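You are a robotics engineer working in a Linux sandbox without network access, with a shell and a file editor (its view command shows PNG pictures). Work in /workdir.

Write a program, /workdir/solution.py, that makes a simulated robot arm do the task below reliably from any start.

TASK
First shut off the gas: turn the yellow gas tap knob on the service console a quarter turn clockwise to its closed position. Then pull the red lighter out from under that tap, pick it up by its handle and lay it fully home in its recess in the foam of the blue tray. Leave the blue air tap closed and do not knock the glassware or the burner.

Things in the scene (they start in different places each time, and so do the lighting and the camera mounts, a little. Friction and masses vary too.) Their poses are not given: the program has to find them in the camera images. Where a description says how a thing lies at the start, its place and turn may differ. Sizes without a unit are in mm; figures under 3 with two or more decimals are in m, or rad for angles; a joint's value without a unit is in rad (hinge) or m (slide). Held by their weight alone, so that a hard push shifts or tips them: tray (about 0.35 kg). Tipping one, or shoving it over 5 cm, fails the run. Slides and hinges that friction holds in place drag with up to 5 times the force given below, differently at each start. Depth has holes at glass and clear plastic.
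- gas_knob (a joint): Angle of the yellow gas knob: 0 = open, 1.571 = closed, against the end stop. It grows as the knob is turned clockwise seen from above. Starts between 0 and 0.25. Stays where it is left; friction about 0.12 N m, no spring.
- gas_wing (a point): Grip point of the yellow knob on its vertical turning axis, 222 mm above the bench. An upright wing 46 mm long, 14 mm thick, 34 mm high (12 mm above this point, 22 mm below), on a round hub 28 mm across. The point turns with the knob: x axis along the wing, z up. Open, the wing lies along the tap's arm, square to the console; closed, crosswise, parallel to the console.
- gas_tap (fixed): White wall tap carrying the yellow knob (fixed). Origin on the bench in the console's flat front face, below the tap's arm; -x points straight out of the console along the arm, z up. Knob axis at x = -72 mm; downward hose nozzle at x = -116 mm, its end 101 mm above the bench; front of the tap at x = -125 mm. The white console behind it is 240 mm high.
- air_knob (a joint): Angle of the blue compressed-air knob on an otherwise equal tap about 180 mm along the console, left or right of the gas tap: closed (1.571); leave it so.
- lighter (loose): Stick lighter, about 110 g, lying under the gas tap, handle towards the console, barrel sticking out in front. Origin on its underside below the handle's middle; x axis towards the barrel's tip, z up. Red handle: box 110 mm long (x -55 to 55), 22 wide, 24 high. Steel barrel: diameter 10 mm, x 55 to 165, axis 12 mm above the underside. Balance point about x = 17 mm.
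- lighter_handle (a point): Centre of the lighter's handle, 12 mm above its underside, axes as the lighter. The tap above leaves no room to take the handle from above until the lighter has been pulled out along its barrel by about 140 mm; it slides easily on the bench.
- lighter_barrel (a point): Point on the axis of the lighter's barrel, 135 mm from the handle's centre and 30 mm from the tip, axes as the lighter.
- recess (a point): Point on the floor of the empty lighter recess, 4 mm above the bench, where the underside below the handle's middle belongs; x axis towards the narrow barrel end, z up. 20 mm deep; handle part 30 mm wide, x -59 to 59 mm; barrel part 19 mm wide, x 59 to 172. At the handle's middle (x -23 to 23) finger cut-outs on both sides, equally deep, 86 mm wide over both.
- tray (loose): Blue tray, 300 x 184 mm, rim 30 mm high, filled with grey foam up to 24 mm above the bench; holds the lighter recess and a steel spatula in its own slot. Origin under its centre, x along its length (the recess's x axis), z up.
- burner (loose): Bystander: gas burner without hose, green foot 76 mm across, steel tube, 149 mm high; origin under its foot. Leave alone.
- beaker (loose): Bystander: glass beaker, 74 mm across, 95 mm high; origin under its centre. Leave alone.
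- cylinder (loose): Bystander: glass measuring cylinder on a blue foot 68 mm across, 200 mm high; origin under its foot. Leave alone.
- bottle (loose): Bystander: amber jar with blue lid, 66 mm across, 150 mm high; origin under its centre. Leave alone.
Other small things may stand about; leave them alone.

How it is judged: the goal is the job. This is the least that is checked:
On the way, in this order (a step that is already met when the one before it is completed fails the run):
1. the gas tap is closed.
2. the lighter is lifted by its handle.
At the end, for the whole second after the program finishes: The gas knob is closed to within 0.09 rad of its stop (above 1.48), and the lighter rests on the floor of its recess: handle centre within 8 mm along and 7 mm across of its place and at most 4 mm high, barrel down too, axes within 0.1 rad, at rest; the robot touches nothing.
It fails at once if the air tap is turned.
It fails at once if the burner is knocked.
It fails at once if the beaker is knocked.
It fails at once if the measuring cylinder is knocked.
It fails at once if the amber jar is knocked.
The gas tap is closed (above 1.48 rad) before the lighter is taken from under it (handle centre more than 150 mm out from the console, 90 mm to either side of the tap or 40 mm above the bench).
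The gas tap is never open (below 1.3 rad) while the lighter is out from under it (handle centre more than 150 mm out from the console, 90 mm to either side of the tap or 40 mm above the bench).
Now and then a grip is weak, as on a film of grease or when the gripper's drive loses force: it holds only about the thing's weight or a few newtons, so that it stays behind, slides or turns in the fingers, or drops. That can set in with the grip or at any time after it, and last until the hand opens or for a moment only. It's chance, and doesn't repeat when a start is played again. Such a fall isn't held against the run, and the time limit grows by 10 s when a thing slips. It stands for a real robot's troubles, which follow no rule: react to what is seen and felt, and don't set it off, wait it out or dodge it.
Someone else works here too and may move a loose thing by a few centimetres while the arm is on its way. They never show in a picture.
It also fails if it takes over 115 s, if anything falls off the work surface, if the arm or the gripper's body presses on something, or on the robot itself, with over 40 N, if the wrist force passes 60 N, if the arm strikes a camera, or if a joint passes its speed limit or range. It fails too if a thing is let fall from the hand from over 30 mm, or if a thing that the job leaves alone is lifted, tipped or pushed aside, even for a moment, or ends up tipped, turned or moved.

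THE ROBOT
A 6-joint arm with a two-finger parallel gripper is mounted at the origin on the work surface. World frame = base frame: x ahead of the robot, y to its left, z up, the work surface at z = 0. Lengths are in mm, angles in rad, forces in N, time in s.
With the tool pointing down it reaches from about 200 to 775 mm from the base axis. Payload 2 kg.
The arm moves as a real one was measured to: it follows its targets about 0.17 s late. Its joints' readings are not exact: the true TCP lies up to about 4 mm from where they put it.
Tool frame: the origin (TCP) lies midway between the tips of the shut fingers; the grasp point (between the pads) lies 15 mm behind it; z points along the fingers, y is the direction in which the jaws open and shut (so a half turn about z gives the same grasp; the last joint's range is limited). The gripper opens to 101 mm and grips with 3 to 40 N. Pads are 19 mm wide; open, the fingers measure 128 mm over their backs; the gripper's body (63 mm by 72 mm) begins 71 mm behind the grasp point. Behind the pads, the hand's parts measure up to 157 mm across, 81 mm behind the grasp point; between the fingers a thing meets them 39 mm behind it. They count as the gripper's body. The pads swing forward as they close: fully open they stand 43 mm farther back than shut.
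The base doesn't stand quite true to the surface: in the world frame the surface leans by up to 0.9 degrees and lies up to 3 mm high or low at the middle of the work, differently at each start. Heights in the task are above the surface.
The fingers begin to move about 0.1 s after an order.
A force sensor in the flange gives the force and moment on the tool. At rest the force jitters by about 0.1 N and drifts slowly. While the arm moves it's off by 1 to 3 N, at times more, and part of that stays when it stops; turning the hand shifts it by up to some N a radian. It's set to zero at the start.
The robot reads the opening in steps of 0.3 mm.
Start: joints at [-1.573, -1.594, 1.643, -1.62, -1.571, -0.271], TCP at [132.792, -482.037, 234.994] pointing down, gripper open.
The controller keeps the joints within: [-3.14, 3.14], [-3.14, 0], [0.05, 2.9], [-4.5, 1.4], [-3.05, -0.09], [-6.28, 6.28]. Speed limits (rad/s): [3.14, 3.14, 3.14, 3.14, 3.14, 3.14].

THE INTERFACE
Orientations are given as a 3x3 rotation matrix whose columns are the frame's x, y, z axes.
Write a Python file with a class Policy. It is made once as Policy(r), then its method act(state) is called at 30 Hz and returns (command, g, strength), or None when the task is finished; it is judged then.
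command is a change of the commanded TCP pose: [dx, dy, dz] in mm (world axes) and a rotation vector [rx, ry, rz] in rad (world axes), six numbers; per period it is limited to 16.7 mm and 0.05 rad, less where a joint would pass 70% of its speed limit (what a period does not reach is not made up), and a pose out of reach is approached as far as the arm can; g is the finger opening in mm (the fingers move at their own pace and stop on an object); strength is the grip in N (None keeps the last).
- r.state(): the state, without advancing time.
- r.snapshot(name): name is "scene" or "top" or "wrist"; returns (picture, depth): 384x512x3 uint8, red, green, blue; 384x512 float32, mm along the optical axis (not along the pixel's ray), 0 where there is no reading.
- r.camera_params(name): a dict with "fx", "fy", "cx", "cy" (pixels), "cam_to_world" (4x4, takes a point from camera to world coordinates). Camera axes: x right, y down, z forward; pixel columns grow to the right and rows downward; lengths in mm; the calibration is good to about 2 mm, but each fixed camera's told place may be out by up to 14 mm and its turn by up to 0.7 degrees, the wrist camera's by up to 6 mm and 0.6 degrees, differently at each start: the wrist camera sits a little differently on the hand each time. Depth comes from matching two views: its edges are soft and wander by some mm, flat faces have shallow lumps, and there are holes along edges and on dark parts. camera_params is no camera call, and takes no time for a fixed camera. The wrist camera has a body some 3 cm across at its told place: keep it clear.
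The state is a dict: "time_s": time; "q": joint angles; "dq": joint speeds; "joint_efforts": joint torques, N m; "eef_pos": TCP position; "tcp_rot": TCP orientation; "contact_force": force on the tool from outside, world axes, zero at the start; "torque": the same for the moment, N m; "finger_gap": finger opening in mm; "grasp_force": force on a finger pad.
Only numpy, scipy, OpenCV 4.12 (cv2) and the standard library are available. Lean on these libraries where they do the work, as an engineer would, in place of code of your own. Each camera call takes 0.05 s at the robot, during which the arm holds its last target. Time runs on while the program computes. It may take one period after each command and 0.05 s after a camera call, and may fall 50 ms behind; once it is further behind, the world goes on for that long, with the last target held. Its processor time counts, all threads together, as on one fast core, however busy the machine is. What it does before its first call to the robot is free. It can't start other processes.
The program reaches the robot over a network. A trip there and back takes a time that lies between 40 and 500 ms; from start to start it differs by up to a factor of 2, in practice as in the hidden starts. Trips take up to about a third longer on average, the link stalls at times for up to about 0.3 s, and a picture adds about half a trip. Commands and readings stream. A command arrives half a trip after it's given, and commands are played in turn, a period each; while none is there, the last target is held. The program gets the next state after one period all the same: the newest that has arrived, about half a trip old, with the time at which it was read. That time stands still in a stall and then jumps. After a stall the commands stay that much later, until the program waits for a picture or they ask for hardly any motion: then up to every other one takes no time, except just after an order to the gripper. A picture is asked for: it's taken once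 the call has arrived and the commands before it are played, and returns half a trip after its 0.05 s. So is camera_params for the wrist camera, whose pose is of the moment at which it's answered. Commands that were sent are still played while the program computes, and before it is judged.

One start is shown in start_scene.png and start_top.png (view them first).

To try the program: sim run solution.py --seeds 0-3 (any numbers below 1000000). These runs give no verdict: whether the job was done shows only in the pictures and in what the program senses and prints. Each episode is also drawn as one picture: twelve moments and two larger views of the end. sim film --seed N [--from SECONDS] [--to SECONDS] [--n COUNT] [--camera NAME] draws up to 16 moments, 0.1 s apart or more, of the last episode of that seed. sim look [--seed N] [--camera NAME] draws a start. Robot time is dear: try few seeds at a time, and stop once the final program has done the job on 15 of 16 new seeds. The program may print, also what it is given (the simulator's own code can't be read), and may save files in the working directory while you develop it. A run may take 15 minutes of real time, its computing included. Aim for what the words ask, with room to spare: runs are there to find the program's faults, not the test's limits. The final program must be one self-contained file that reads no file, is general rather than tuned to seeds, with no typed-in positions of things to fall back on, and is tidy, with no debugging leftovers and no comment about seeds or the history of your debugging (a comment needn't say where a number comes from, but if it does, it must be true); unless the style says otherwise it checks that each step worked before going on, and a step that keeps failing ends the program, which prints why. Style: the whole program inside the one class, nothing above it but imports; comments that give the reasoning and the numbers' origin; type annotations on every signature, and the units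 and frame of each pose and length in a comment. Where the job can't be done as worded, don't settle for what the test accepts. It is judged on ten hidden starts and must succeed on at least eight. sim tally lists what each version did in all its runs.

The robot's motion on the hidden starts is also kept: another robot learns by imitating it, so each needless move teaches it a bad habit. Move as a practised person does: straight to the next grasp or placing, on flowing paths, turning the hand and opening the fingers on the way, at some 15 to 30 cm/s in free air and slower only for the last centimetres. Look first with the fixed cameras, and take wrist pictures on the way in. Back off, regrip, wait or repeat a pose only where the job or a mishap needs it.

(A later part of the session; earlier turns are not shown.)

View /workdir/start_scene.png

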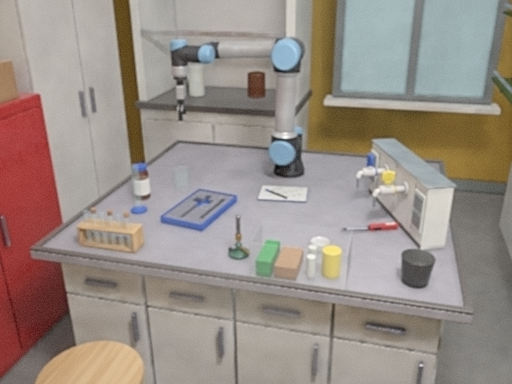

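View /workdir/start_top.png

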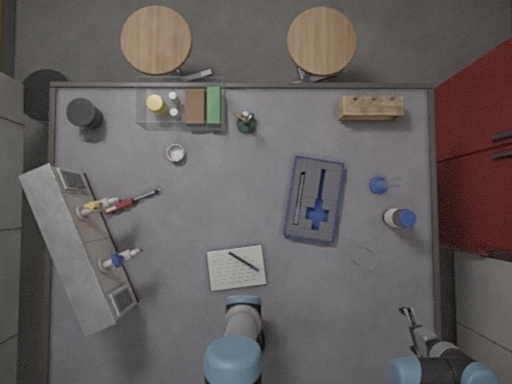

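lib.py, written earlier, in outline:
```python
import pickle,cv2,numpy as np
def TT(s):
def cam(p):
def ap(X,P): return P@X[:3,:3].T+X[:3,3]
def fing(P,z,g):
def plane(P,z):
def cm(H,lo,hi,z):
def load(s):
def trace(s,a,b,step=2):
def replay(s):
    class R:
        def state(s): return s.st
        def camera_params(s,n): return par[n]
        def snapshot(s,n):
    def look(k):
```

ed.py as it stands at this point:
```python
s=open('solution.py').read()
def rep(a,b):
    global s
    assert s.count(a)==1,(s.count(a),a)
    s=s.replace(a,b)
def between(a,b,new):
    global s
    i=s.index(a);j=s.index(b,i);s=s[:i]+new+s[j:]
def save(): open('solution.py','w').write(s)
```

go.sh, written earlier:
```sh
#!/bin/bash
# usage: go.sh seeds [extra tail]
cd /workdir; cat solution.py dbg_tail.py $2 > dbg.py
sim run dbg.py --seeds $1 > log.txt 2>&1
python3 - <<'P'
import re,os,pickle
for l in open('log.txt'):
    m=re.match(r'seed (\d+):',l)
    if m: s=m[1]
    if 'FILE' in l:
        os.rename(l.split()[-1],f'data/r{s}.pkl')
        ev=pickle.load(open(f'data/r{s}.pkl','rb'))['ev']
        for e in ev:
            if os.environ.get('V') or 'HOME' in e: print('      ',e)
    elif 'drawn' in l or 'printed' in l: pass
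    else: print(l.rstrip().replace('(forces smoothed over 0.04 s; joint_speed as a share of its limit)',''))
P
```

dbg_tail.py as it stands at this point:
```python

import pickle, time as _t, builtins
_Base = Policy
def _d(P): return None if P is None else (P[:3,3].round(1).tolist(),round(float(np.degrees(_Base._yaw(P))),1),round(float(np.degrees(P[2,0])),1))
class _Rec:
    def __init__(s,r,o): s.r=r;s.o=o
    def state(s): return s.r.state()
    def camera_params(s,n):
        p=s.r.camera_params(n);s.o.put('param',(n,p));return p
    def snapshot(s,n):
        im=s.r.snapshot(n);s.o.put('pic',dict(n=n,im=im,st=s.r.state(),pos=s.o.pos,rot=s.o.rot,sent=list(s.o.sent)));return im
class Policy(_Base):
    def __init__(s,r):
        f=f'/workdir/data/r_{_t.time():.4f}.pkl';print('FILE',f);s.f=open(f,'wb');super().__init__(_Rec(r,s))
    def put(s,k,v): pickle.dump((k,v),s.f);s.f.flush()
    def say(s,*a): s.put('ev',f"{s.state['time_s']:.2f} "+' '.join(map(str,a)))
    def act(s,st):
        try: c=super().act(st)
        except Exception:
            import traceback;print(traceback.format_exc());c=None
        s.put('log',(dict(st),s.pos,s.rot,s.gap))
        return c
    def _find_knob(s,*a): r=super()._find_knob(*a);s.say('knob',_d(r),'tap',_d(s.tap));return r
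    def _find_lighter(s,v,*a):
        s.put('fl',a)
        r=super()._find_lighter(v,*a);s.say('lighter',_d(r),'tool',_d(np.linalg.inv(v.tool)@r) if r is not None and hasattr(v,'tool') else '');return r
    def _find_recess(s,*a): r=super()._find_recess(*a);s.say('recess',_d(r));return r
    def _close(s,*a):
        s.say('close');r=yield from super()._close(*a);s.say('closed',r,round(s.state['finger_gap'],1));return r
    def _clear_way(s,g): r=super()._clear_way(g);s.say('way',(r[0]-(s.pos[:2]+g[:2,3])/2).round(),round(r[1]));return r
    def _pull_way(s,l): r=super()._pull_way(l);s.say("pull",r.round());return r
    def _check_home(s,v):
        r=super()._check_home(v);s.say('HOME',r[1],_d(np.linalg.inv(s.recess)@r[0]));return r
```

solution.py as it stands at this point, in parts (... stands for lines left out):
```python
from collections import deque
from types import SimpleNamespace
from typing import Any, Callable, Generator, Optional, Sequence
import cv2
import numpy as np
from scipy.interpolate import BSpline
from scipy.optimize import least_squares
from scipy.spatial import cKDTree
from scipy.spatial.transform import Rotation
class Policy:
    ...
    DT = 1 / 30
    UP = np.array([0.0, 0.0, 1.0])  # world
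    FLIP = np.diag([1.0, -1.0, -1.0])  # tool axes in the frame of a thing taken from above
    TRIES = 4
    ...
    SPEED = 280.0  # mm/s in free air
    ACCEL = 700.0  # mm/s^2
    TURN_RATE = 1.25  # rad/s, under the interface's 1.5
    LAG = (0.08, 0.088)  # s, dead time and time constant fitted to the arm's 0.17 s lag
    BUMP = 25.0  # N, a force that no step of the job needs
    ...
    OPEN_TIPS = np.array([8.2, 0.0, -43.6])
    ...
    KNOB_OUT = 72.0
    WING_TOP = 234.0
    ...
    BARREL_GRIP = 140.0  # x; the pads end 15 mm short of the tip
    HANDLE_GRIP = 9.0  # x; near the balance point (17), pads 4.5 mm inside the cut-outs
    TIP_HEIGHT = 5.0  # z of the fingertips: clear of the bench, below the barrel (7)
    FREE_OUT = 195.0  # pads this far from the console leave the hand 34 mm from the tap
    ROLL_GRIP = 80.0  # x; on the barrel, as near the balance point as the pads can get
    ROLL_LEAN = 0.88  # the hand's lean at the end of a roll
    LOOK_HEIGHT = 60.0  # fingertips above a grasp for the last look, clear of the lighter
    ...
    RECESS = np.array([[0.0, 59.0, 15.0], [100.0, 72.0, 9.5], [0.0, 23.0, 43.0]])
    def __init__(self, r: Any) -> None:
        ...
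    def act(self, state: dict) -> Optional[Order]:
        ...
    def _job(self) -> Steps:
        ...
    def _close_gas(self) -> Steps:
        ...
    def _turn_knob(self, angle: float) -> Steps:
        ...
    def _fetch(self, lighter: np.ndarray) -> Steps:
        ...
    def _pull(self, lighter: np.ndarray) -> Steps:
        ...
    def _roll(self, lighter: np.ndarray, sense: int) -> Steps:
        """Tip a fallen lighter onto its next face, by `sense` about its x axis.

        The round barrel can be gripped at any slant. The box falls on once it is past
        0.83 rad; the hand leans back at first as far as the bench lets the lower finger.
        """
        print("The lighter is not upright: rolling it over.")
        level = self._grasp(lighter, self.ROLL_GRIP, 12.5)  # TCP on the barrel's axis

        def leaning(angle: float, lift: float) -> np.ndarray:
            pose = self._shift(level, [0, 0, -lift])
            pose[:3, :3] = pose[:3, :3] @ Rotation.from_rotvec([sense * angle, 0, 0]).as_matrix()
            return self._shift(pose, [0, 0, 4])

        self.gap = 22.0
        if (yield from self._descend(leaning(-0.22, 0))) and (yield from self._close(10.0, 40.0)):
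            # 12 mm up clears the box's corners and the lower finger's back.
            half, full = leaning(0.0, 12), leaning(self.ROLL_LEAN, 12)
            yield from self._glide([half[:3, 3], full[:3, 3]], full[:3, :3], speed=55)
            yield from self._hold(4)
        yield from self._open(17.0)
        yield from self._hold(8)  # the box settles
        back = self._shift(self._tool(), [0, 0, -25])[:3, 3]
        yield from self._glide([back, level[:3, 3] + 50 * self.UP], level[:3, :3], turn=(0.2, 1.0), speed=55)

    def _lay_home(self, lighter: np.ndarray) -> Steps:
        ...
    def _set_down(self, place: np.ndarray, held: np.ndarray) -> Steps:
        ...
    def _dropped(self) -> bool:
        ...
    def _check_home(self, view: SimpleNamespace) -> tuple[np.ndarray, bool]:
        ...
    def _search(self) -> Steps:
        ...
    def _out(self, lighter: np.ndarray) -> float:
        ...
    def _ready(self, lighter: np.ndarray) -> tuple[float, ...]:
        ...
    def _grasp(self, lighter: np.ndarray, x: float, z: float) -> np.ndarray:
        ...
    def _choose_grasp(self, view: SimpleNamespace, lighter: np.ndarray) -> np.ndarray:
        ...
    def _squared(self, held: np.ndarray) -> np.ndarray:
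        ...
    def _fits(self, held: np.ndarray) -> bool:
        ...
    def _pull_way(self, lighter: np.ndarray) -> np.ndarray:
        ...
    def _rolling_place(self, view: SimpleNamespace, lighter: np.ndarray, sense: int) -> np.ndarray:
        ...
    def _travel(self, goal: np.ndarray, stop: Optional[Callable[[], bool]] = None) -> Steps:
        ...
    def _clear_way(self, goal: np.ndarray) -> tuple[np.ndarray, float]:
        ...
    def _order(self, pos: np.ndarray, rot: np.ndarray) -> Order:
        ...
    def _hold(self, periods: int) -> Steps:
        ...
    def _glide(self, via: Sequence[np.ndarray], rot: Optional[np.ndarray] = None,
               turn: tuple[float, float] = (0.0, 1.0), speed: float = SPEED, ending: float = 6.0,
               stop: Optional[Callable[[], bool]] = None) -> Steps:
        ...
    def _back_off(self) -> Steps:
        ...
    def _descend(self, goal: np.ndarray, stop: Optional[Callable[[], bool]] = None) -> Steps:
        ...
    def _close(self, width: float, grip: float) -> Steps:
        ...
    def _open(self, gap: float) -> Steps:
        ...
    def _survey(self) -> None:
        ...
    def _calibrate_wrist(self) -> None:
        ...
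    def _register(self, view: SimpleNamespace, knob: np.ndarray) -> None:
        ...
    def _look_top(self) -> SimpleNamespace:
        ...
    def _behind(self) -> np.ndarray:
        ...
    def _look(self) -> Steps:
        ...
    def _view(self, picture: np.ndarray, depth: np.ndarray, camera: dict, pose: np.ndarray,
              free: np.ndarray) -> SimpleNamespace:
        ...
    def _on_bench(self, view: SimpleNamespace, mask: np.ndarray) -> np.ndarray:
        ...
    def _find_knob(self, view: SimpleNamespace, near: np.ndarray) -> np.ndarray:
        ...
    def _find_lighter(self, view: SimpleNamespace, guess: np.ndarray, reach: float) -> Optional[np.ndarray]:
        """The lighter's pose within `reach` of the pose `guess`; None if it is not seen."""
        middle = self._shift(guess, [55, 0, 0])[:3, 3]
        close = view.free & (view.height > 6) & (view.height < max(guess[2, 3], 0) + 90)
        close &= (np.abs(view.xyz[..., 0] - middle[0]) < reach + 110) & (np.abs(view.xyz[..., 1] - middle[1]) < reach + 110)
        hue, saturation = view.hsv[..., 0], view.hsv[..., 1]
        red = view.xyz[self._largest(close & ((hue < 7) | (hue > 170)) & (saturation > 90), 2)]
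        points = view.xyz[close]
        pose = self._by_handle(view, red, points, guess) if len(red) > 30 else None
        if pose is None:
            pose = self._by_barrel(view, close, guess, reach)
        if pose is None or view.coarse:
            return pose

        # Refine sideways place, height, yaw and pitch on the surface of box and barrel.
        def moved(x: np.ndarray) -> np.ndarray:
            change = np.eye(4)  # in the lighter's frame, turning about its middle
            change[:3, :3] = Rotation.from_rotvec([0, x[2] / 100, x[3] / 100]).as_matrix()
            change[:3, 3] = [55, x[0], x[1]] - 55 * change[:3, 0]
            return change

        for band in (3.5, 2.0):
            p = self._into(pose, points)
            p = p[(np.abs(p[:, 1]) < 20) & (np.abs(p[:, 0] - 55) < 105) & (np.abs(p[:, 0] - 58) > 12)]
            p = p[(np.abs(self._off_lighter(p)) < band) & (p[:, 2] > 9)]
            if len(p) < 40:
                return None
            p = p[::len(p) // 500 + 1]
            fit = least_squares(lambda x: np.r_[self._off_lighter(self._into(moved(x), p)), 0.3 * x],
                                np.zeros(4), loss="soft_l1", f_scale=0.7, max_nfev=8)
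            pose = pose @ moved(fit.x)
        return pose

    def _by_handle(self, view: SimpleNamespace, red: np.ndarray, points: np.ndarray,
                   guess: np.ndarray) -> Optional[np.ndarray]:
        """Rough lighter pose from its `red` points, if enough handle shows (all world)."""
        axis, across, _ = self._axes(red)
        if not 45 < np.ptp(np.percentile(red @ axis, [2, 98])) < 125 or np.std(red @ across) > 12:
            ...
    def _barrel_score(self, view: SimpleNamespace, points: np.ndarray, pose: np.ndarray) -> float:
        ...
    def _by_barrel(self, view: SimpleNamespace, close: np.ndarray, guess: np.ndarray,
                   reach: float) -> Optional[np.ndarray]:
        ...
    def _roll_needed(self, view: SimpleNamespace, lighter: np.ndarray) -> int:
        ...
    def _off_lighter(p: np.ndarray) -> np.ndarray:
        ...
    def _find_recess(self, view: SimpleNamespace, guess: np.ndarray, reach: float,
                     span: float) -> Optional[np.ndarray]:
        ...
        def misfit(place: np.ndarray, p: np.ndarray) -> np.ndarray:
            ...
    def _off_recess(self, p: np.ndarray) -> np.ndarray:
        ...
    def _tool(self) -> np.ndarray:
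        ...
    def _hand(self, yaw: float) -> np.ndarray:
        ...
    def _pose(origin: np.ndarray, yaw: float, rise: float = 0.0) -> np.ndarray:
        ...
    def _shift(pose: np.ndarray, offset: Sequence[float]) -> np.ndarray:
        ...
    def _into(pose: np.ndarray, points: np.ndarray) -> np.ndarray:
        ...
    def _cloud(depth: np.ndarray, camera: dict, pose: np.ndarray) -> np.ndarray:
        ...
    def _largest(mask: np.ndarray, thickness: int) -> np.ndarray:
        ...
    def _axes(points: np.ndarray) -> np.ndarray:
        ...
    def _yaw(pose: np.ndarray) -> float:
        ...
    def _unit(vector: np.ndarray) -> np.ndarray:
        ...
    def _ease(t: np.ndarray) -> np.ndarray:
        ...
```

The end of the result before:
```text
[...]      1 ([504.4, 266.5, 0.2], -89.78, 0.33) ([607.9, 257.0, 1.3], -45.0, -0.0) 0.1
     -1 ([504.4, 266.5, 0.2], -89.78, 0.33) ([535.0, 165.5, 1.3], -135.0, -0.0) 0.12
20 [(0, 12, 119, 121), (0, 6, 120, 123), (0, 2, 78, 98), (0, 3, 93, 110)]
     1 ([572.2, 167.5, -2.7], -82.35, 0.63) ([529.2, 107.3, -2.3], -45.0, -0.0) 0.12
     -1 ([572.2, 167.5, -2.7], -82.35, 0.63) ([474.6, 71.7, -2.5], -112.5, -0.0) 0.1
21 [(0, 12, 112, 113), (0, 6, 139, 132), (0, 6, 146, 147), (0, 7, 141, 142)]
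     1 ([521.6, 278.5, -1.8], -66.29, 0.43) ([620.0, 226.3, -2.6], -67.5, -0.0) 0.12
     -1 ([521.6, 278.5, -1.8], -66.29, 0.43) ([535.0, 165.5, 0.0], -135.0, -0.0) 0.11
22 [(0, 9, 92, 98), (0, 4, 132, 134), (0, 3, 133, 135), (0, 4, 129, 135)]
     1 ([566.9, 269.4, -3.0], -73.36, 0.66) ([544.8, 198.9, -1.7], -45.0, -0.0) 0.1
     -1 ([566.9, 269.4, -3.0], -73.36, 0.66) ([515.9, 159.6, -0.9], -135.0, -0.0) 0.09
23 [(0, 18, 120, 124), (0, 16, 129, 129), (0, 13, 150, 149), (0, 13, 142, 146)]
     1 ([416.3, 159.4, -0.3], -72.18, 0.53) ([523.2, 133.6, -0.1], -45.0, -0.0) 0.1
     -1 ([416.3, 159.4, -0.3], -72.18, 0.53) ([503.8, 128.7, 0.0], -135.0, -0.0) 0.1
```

```bash
cd /workdir; export OMP_NUM_THREADS=1 OPENBLAS_NUM_THREADS=1; cat > t2.py <<'E'
from lib import *
import sys
o={}
for sd in range(24):
  D,p,look=replay(sd)
  for k,g,reach in D['fl']:
    v=look(k);o[sd,k]=p._find_lighter(v,g,reach)
if sys.argv[1]=='a': pickle.dump(o,open('data/ref.pk','wb'))
else:
  r=pickle.load(open('data/ref.pk','rb'));xs=[]
  for k in o:
    if o[k] is None or r[k] is None: print(k,d(o[k]),d(r[k]));continue
    e=np.linalg.inv(r[k])@o[k];xs.append(e[0,3])
    if abs(e[:3,3]).max()>1 or e[0,0]<np.cos(.008): print(k,d(e))
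  print(len(xs),np.mean(xs))
E
python3 t2.py a; cat > p10.py <<'E'
from ed import *
rep("(saturation > 90), 2)","(saturation > 65), 2)")
rep('''            pose = pose @ moved(fit.x)
        return pose
''','''            pose = pose @ moved(fit.x)
        # Glare can bleach the handle's front end; its top face still shows in the depth.
        p = self._into(pose, points)
        top = p[(np.abs(p[:, 0] - 55) < 40) & (np.abs(p[:, 1]) < 6) & (np.abs(p[:, 2] - 24) < 1.2), 0]
        if np.sum(top > 56) > 40:
            pose = self._shift(pose, [np.percentile(top, 99) - 55, 0, 0])
        return pose
''')
save()
E
python3 p10.py; python3 t2.py b; sed -i 's/^    def _check_home/    def _rolling_place(s,v,l,n): r=super()._rolling_place(v,l,n);s.say("ROLLPLACE",n,r is l,_d(r));return r\n&/' dbg_tail.py; V=1 ./go.sh 12-13 inj3.py | grep -vE "knob|pull| way"
```

```text
(0, 7) ([-0.1, 1.1, 0.1], -0.58, -0.03)
(6, 8) ([-0.0, 0.7, -0.0], -0.49, 0.04)
(9, 3) ([1.2, 0.1, 0.2], 0.0, -0.09)
(9, 6) ([-0.0, 1.1, -0.0], -0.61, -0.0)
(14, 8) ([0.0, 0.8, 0.1], -0.47, -0.07)
(15, 3) ([1.0, -0.0, -0.1], 0.07, -0.03)
(16, 3) ([2.0, 0.1, -0.0], -0.02, 0.04)
(16, 6) ([0.0, 0.8, -0.1], -0.5, 0.06)
(19, 3) ([1.1, -0.1, -0.0], 0.04, -0.04)
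146 0.013917584380661811
seed 12: ran (30.6 s, 0.14 s of it while the program computed)
  peaks : {'wrist_N': 9.84, 'joint_speed': 0.57}
       0.00 recess ([496.0, -283.3, -1.8], 6.9, 0.8)
       6.24 close
       6.84 closed True 12.9
       9.31 lighter ([400.1, 376.4, -5.6], -84.5, 1.2) tool ([-5.8, -7.3, 208.7], -91.3, -1.2)
       12.44 lighter ([398.7, 379.9, -6.8], -84.8, 0.9) tool ([-144.2, 1.1, 63.2], 0.3, 0.3)
       13.21 close
       13.84 closed True 9.0
       16.82 lighter ([410.7, 250.2, -4.8], -84.7, 0.7) tool ([-12.5, -0.3, 60.8], -0.1, 0.1)
       17.58 close
       18.14 closed True 21.4
       21.62 lighter ([454.4, -51.4, -1.7], -18.3, -0.0) tool ([-3.7, -165.0, 189.9], 24.3, 0.0)
       23.38 lighter ([455.4, -52.7, -2.0], -18.1, 0.3) tool ([-7.9, 0.4, 62.0], -0.2, -0.3)
       24.14 close
       24.74 closed True 21.4
       26.82 lighter ([478.0, -294.7, 51.5], 6.3, 0.8) tool ([-8.5, -0.7, 5.4], 0.6, 0.0)
       26.82 recess ([493.8, -295.8, 4.6], 6.9, -0.0)
       29.14 lighter ([492.4, -294.6, 4.4], 6.7, -0.1) tool ([-9.7, -1.4, 74.4], 0.2, 0.1)
       29.14 recess ([493.3, -295.5, 4.5], 6.6, -0.1)
       29.14 HOME True ([-0.8, 1.0, -0.1], 0.2, 0.0)
    The lighter slipped out of the fingers.
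    Done at 29.1 s: gas closed, lighter home.
seed 13: ran (44.01 s, 0.13 s of it while the program computed)
  peaks : {'wrist_N': 12.68, 'joint_speed': 0.52}; upsets: ['tray was moved 32 mm at 38.4 s']
       0.00 recess ([592.0, -278.3, 9.4], -10.0, 0.0)
       6.38 close
       7.01 closed True 12.9
       9.72 lighter ([362.5, 334.5, 1.0], -81.6, -0.1) tool ([7.9, -0.4, 209.3], -92.1, 0.1)
       12.94 lighter ([360.6, 334.9, -0.9], -81.5, 0.7) tool ([-141.2, 1.9, 63.9], -0.2, -0.8)
       13.71 close
       14.34 closed True 9.0
       17.42 lighter ([380.6, 199.9, 0.9], -81.6, 0.4) tool ([-11.6, 0.1, 61.5], 0.1, 0.3)
       18.18 close
       18.78 closed True 21.4
       21.51 lighter ([379.1, 102.0, -3.5], -77.8, 0.3) tool ([-174.0, -47.5, 191.6], 35.7, -0.3)
       23.66 lighter ([381.9, 102.5, -1.0], -78.2, 0.7) tool ([-9.5, -2.6, 59.2], 0.4, -0.3)
       23.66 ROLLPLACE -1 False ([400.0, 0.0, 1.6], -90.0, -0.0)
       24.39 close
       24.98 closed True 23.3
       28.35 lighter ([397.8, 2.2, -3.4], -94.3, 0.9) tool ([-11.2, 2.2, 63.3], 4.3, -0.9)
       28.35 ROLLPLACE -1 True ([397.8, 2.2, -3.4], -94.3, 0.9)
       29.62 close
       30.19 closed True 6.7
       35.88 lighter ([405.6, 0.3, -0.4], -96.4, 0.5) tool ([-8.9, -7.9, 59.0], 2.0, 0.4)
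       36.64 close
       37.27 closed True 21.4
       40.09 lighter ([559.4, -286.3, 51.5], -10.5, -0.0) tool ([-10.1, -0.3, 5.9], 0.5, 0.1)
       40.09 recess ([557.7, -319.8, 1.9], -10.1, -0.6)
       42.59 lighter ([557.2, -321.2, 1.4], -9.7, -0.8) tool ([-10.4, 1.5, 75.0], -0.5, 0.7)
       42.59 recess ([557.7, -319.8, 1.4], -10.1, -0.6)
       42.59 HOME True ([-0.2, -1.5, -0.1], 0.4, -0.1)
    The lighter slipped out of the fingers.
    The lighter is not upright: rolling it over.
    Done at 42.6 s: gas closed, lighter home.
2 run
```

```bash
cd /workdir; sim film --seed 13 --from 24.5 --to 36 --n 12 --camera scene; sed -i 's/self._close(10.0, 40.0)):/self._close(9.0, 25.0)):/' solution.py; V=1 ./go.sh 16-21 inj3.py | grep -vE "knob|pull| way|close|recess|  (9|12|13|16|17)\.[0-9]+ lighter"
```

View /workdir/pics/part_13_0.png

```text
picture: /workdir/pics/part_1_13.png
seed 16: ran (30.66 s, 0.1 s of it while the program computed)
  peaks : {'wrist_N': 9.33, 'joint_speed': 0.56}; upsets: ['tray was moved 20 mm at 19.7 s']
       21.30 lighter ([399.4, 74.9, -0.9], -45.2, -0.1) tool ([-26.2, -106.5, 189.1], 26.1, 0.1)
       22.94 lighter ([401.1, 75.0, -0.1], -44.9, 0.0) tool ([-8.3, -1.9, 60.8], -0.4, -0.2)
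       26.71 lighter ([363.0, -237.6, 63.5], 17.5, -0.5) tool ([-8.9, -0.7, 5.2], 0.6, 0.1)
       29.21 lighter ([394.0, -238.9, 6.1], 17.4, -1.0) tool ([-10.6, -1.5, 73.8], 0.6, 1.0)
       29.21 HOME True ([-1.5, 1.3, -0.2], -0.7, -0.1)
    The lighter slipped out of the fingers.
seed 17: ran (30.07 s, 0.05 s of it while the program computed)
  peaks : {'wrist_N': 8.02, 'joint_speed': 0.52}
       20.83 lighter ([448.4, 38.5, 5.3], -87.3, 6.3) tool ([-72.6, -70.4, 182.9], 42.0, -6.3)
       22.60 lighter ([450.9, 40.1, 6.3], -87.5, 6.2) tool ([-11.4, -2.5, 60.3], 0.3, 0.1)
       26.34 lighter ([436.8, -211.1, 52.2], -13.9, -0.4) tool ([-9.4, -0.7, 5.4], 0.5, 0.0)
       28.68 lighter ([448.8, -219.3, 1.2], -13.6, -0.5) tool ([-10.3, 0.7, 74.5], -0.2, 0.4)
       28.68 HOME True ([-0.5, -0.9, -0.1], 0.1, -0.0)
    The lighter slipped out of the fingers.
seed 18: ran (28.4 s, 0.05 s of it while the program computed)
  peaks : {'wrist_N': 8.05, 'joint_speed': 0.58}; upsets: ['tray was moved 35 mm at 18.7 s']
       8.68 lighter ([506.8, 244.7, 0.9], -113.6, 0.0) tool ([5.8, 2.2, 209.4], -95.9, -0.0)
       11.74 lighter ([505.4, 247.3, -1.4], -113.3, 0.5) tool ([-142.3, 2.3, 64.3], -0.3, -0.4)
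       15.93 lighter ([450.6, 119.2, -0.5], -113.6, 0.0) tool ([-12.7, -0.3, 61.9], 0.3, 0.4)
       19.79 lighter ([440.9, 2.9, -1.8], -64.1, 0.2) tool ([-56.8, -77.3, 190.0], 8.4, -0.2)
       21.25 lighter ([441.5, 3.0, -0.9], -63.9, 0.3) tool ([-9.2, -1.0, 60.9], -0.2, -0.1)
       24.61 lighter ([363.5, -274.0, 50.0], -15.6, -1.8) tool ([-9.8, -0.4, 6.6], 0.8, 2.4)
       27.03 lighter ([404.9, -265.5, 2.2], -16.0, 0.2) tool ([-10.9, -0.2, 75.7], 0.7, -0.1)
       27.03 HOME True ([-0.8, 0.0, -0.3], -0.7, -0.0)
    The lighter slipped out of the fingers.
seed 19: ran (26.43 s)
  peaks : {'wrist_N': 5.35, 'joint_speed': 0.57}
       8.83 lighter ([502.3, 401.6, 1.9], -89.5, 0.0) tool ([2.3, 0.1, 208.6], -91.7, -0.0)
       11.86 lighter ([502.8, 403.3, -1.3], -89.5, 0.7) tool ([-142.2, -0.5, 65.1], 0.0, -0.7)
       18.98 lighter ([503.8, 266.6, 0.2], -90.3, 0.4) tool ([-10.6, 0.3, 61.7], 0.5, -0.1)
       22.88 lighter ([477.5, -178.2, 50.4], -18.6, 0.3) tool ([-9.9, -1.2, 5.5], 0.9, 0.1)
       25.07 lighter ([479.0, -189.9, 0.3], -18.5, 0.2) tool ([-10.6, 0.6, 74.7], 0.0, -0.2)
       25.07 HOME True ([-0.7, -1.4, -0.2], 0.2, -0.1)
    The lighter slipped out of the fingers.
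seed 20: ran (102.04 s, 0.47 s of it while the program computed)
  peaks : {'wrist_N': 7.91, 'joint_speed': 0.55}; upsets: ['tray was moved 26 mm at 15.6 s']
       22.37 lighter ([504.1, -87.8, -4.1], -4.1, 0.2) tool ([35.1, -179.5, 192.3], 4.0, -0.2)
       24.29 lighter ([506.6, -88.8, -2.2], -4.4, 0.3) tool ([-6.4, 0.5, 59.9], 0.3, -0.0)
       24.29 ROLLPLACE 1 False ([517.4, -51.9, -0.5], 0.0, 0.0)
       28.88 lighter ([516.2, -52.8, -3.7], -3.0, 0.2) tool ([-10.3, 0.9, 61.4], 3.0, -0.2)
       28.88 ROLLPLACE 1 True ([516.2, -52.8, -3.7], -3.0, 0.2)
       36.41 lighter ([519.8, -43.8, -2.8], -8.3, 0.3) tool ([-7.3, -9.2, 60.7], 5.4, -0.1)
       36.41 ROLLPLACE 1 True ([519.8, -43.8, -2.8], -8.3, 0.3)
       43.96 lighter ([524.4, -34.3, -2.5], -13.7, 0.4) tool ([-7.7, -10.0, 61.2], 5.4, -0.0)
       43.96 ROLLPLACE 1 False ([517.4, -51.9, -0.2], 0.0, 0.0)
       48.21 lighter ([515.1, -52.4, -3.7], -2.7, 0.2) tool ([-11.3, 0.5, 61.7], 2.7, -0.2)
       48.21 ROLLPLACE 1 True ([515.1, -52.4, -3.7], -2.7, 0.2)
       55.73 lighter ([518.8, -43.6, -2.8], -7.8, 0.4) tool ([-7.3, -8.9, 60.7], 5.2, -0.2)
       55.73 ROLLPLACE 1 True ([518.8, -43.6, -2.8], -7.8, 0.4)
       63.30 lighter ([523.0, -34.2, -2.8], -13.2, 0.4) tool ([-7.9, -10.0, 61.5], 5.4, -0.0)
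       63.30 ROLLPLACE 1 False ([517.4, -51.9, -0.5], 0.0, 0.0)
       67.58 lighter ([515.4, -52.8, -3.7], -3.1, 0.2) tool ([-11.0, 0.9, 61.4], 3.1, -0.2)
       67.58 ROLLPLACE 1 True ([515.4, -52.8, -3.7], -3.1, 0.2)
       75.12 lighter ([519.1, -43.3, -2.8], -8.7, 0.3) tool ([-7.4, -9.7, 60.7], 5.6, -0.2)
       75.12 ROLLPLACE 1 True ([519.1, -43.3, -2.8], -8.7, 0.3)
       82.58 lighter ([523.9, -34.0, -2.5], -14.0, 0.4) tool ([-7.4, -9.9, 61.3], 5.3, -0.1)
       82.58 ROLLPLACE 1 False ([517.4, -51.9, -0.2], 0.0, 0.0)
       86.87 lighter ([515.5, -52.0, -3.7], 0.2, 0.1) tool ([-10.9, 0.1, 61.7], -0.2, -0.1)
       86.87 ROLLPLACE 1 True ([515.5, -52.0, -3.7], 0.2, 0.1)
       94.36 lighter ([518.5, -43.1, -2.8], -5.2, 0.3) tool ([-7.5, -8.9, 60.6], 5.3, -0.2)
       94.36 ROLLPLACE 1 True ([518.5, -43.1, -2.8], -5.2, 0.3)
    The lighter slipped out of the fingers.
    The lighter is not upright: rolling it over.
    The lighter is not upright: rolling it over.
    The lighter is not upright: rolling it over.
    The lighter is not upright: rolling it over.
    The lighter is not upright: rolling it over.
    The lighter is not upright: rolling it over.
    The lighter is not upright: rolling it over.
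    The lighter is not upright: rolling it over.
seed 21: ran (23.98 s, 0.07 s of it while the program computed)
  peaks : {'wrist_N': 5.66, 'joint_speed': 0.48}
       21.18 lighter ([492.3, -138.7, -1.4], -1.5, -0.8) tool ([-32.2, -47.6, 189.6], -2.0, 0.8)
       22.61 lighter ([492.8, -138.5, -0.6], -1.4, -0.6) tool ([-8.6, -0.6, 61.0], -0.1, -0.2)
       22.61 ROLLPLACE -1 False ([509.6, -103.3, 0.4], 0.0, 0.0)
    The lighter slipped out of the fingers.
    Giving up at 22.3 s: there is no room for the fingers beside the lighter
6 run
```

```text
The path /workdir/pics/part_13_0.png does not exist. Please provide a valid path.
```

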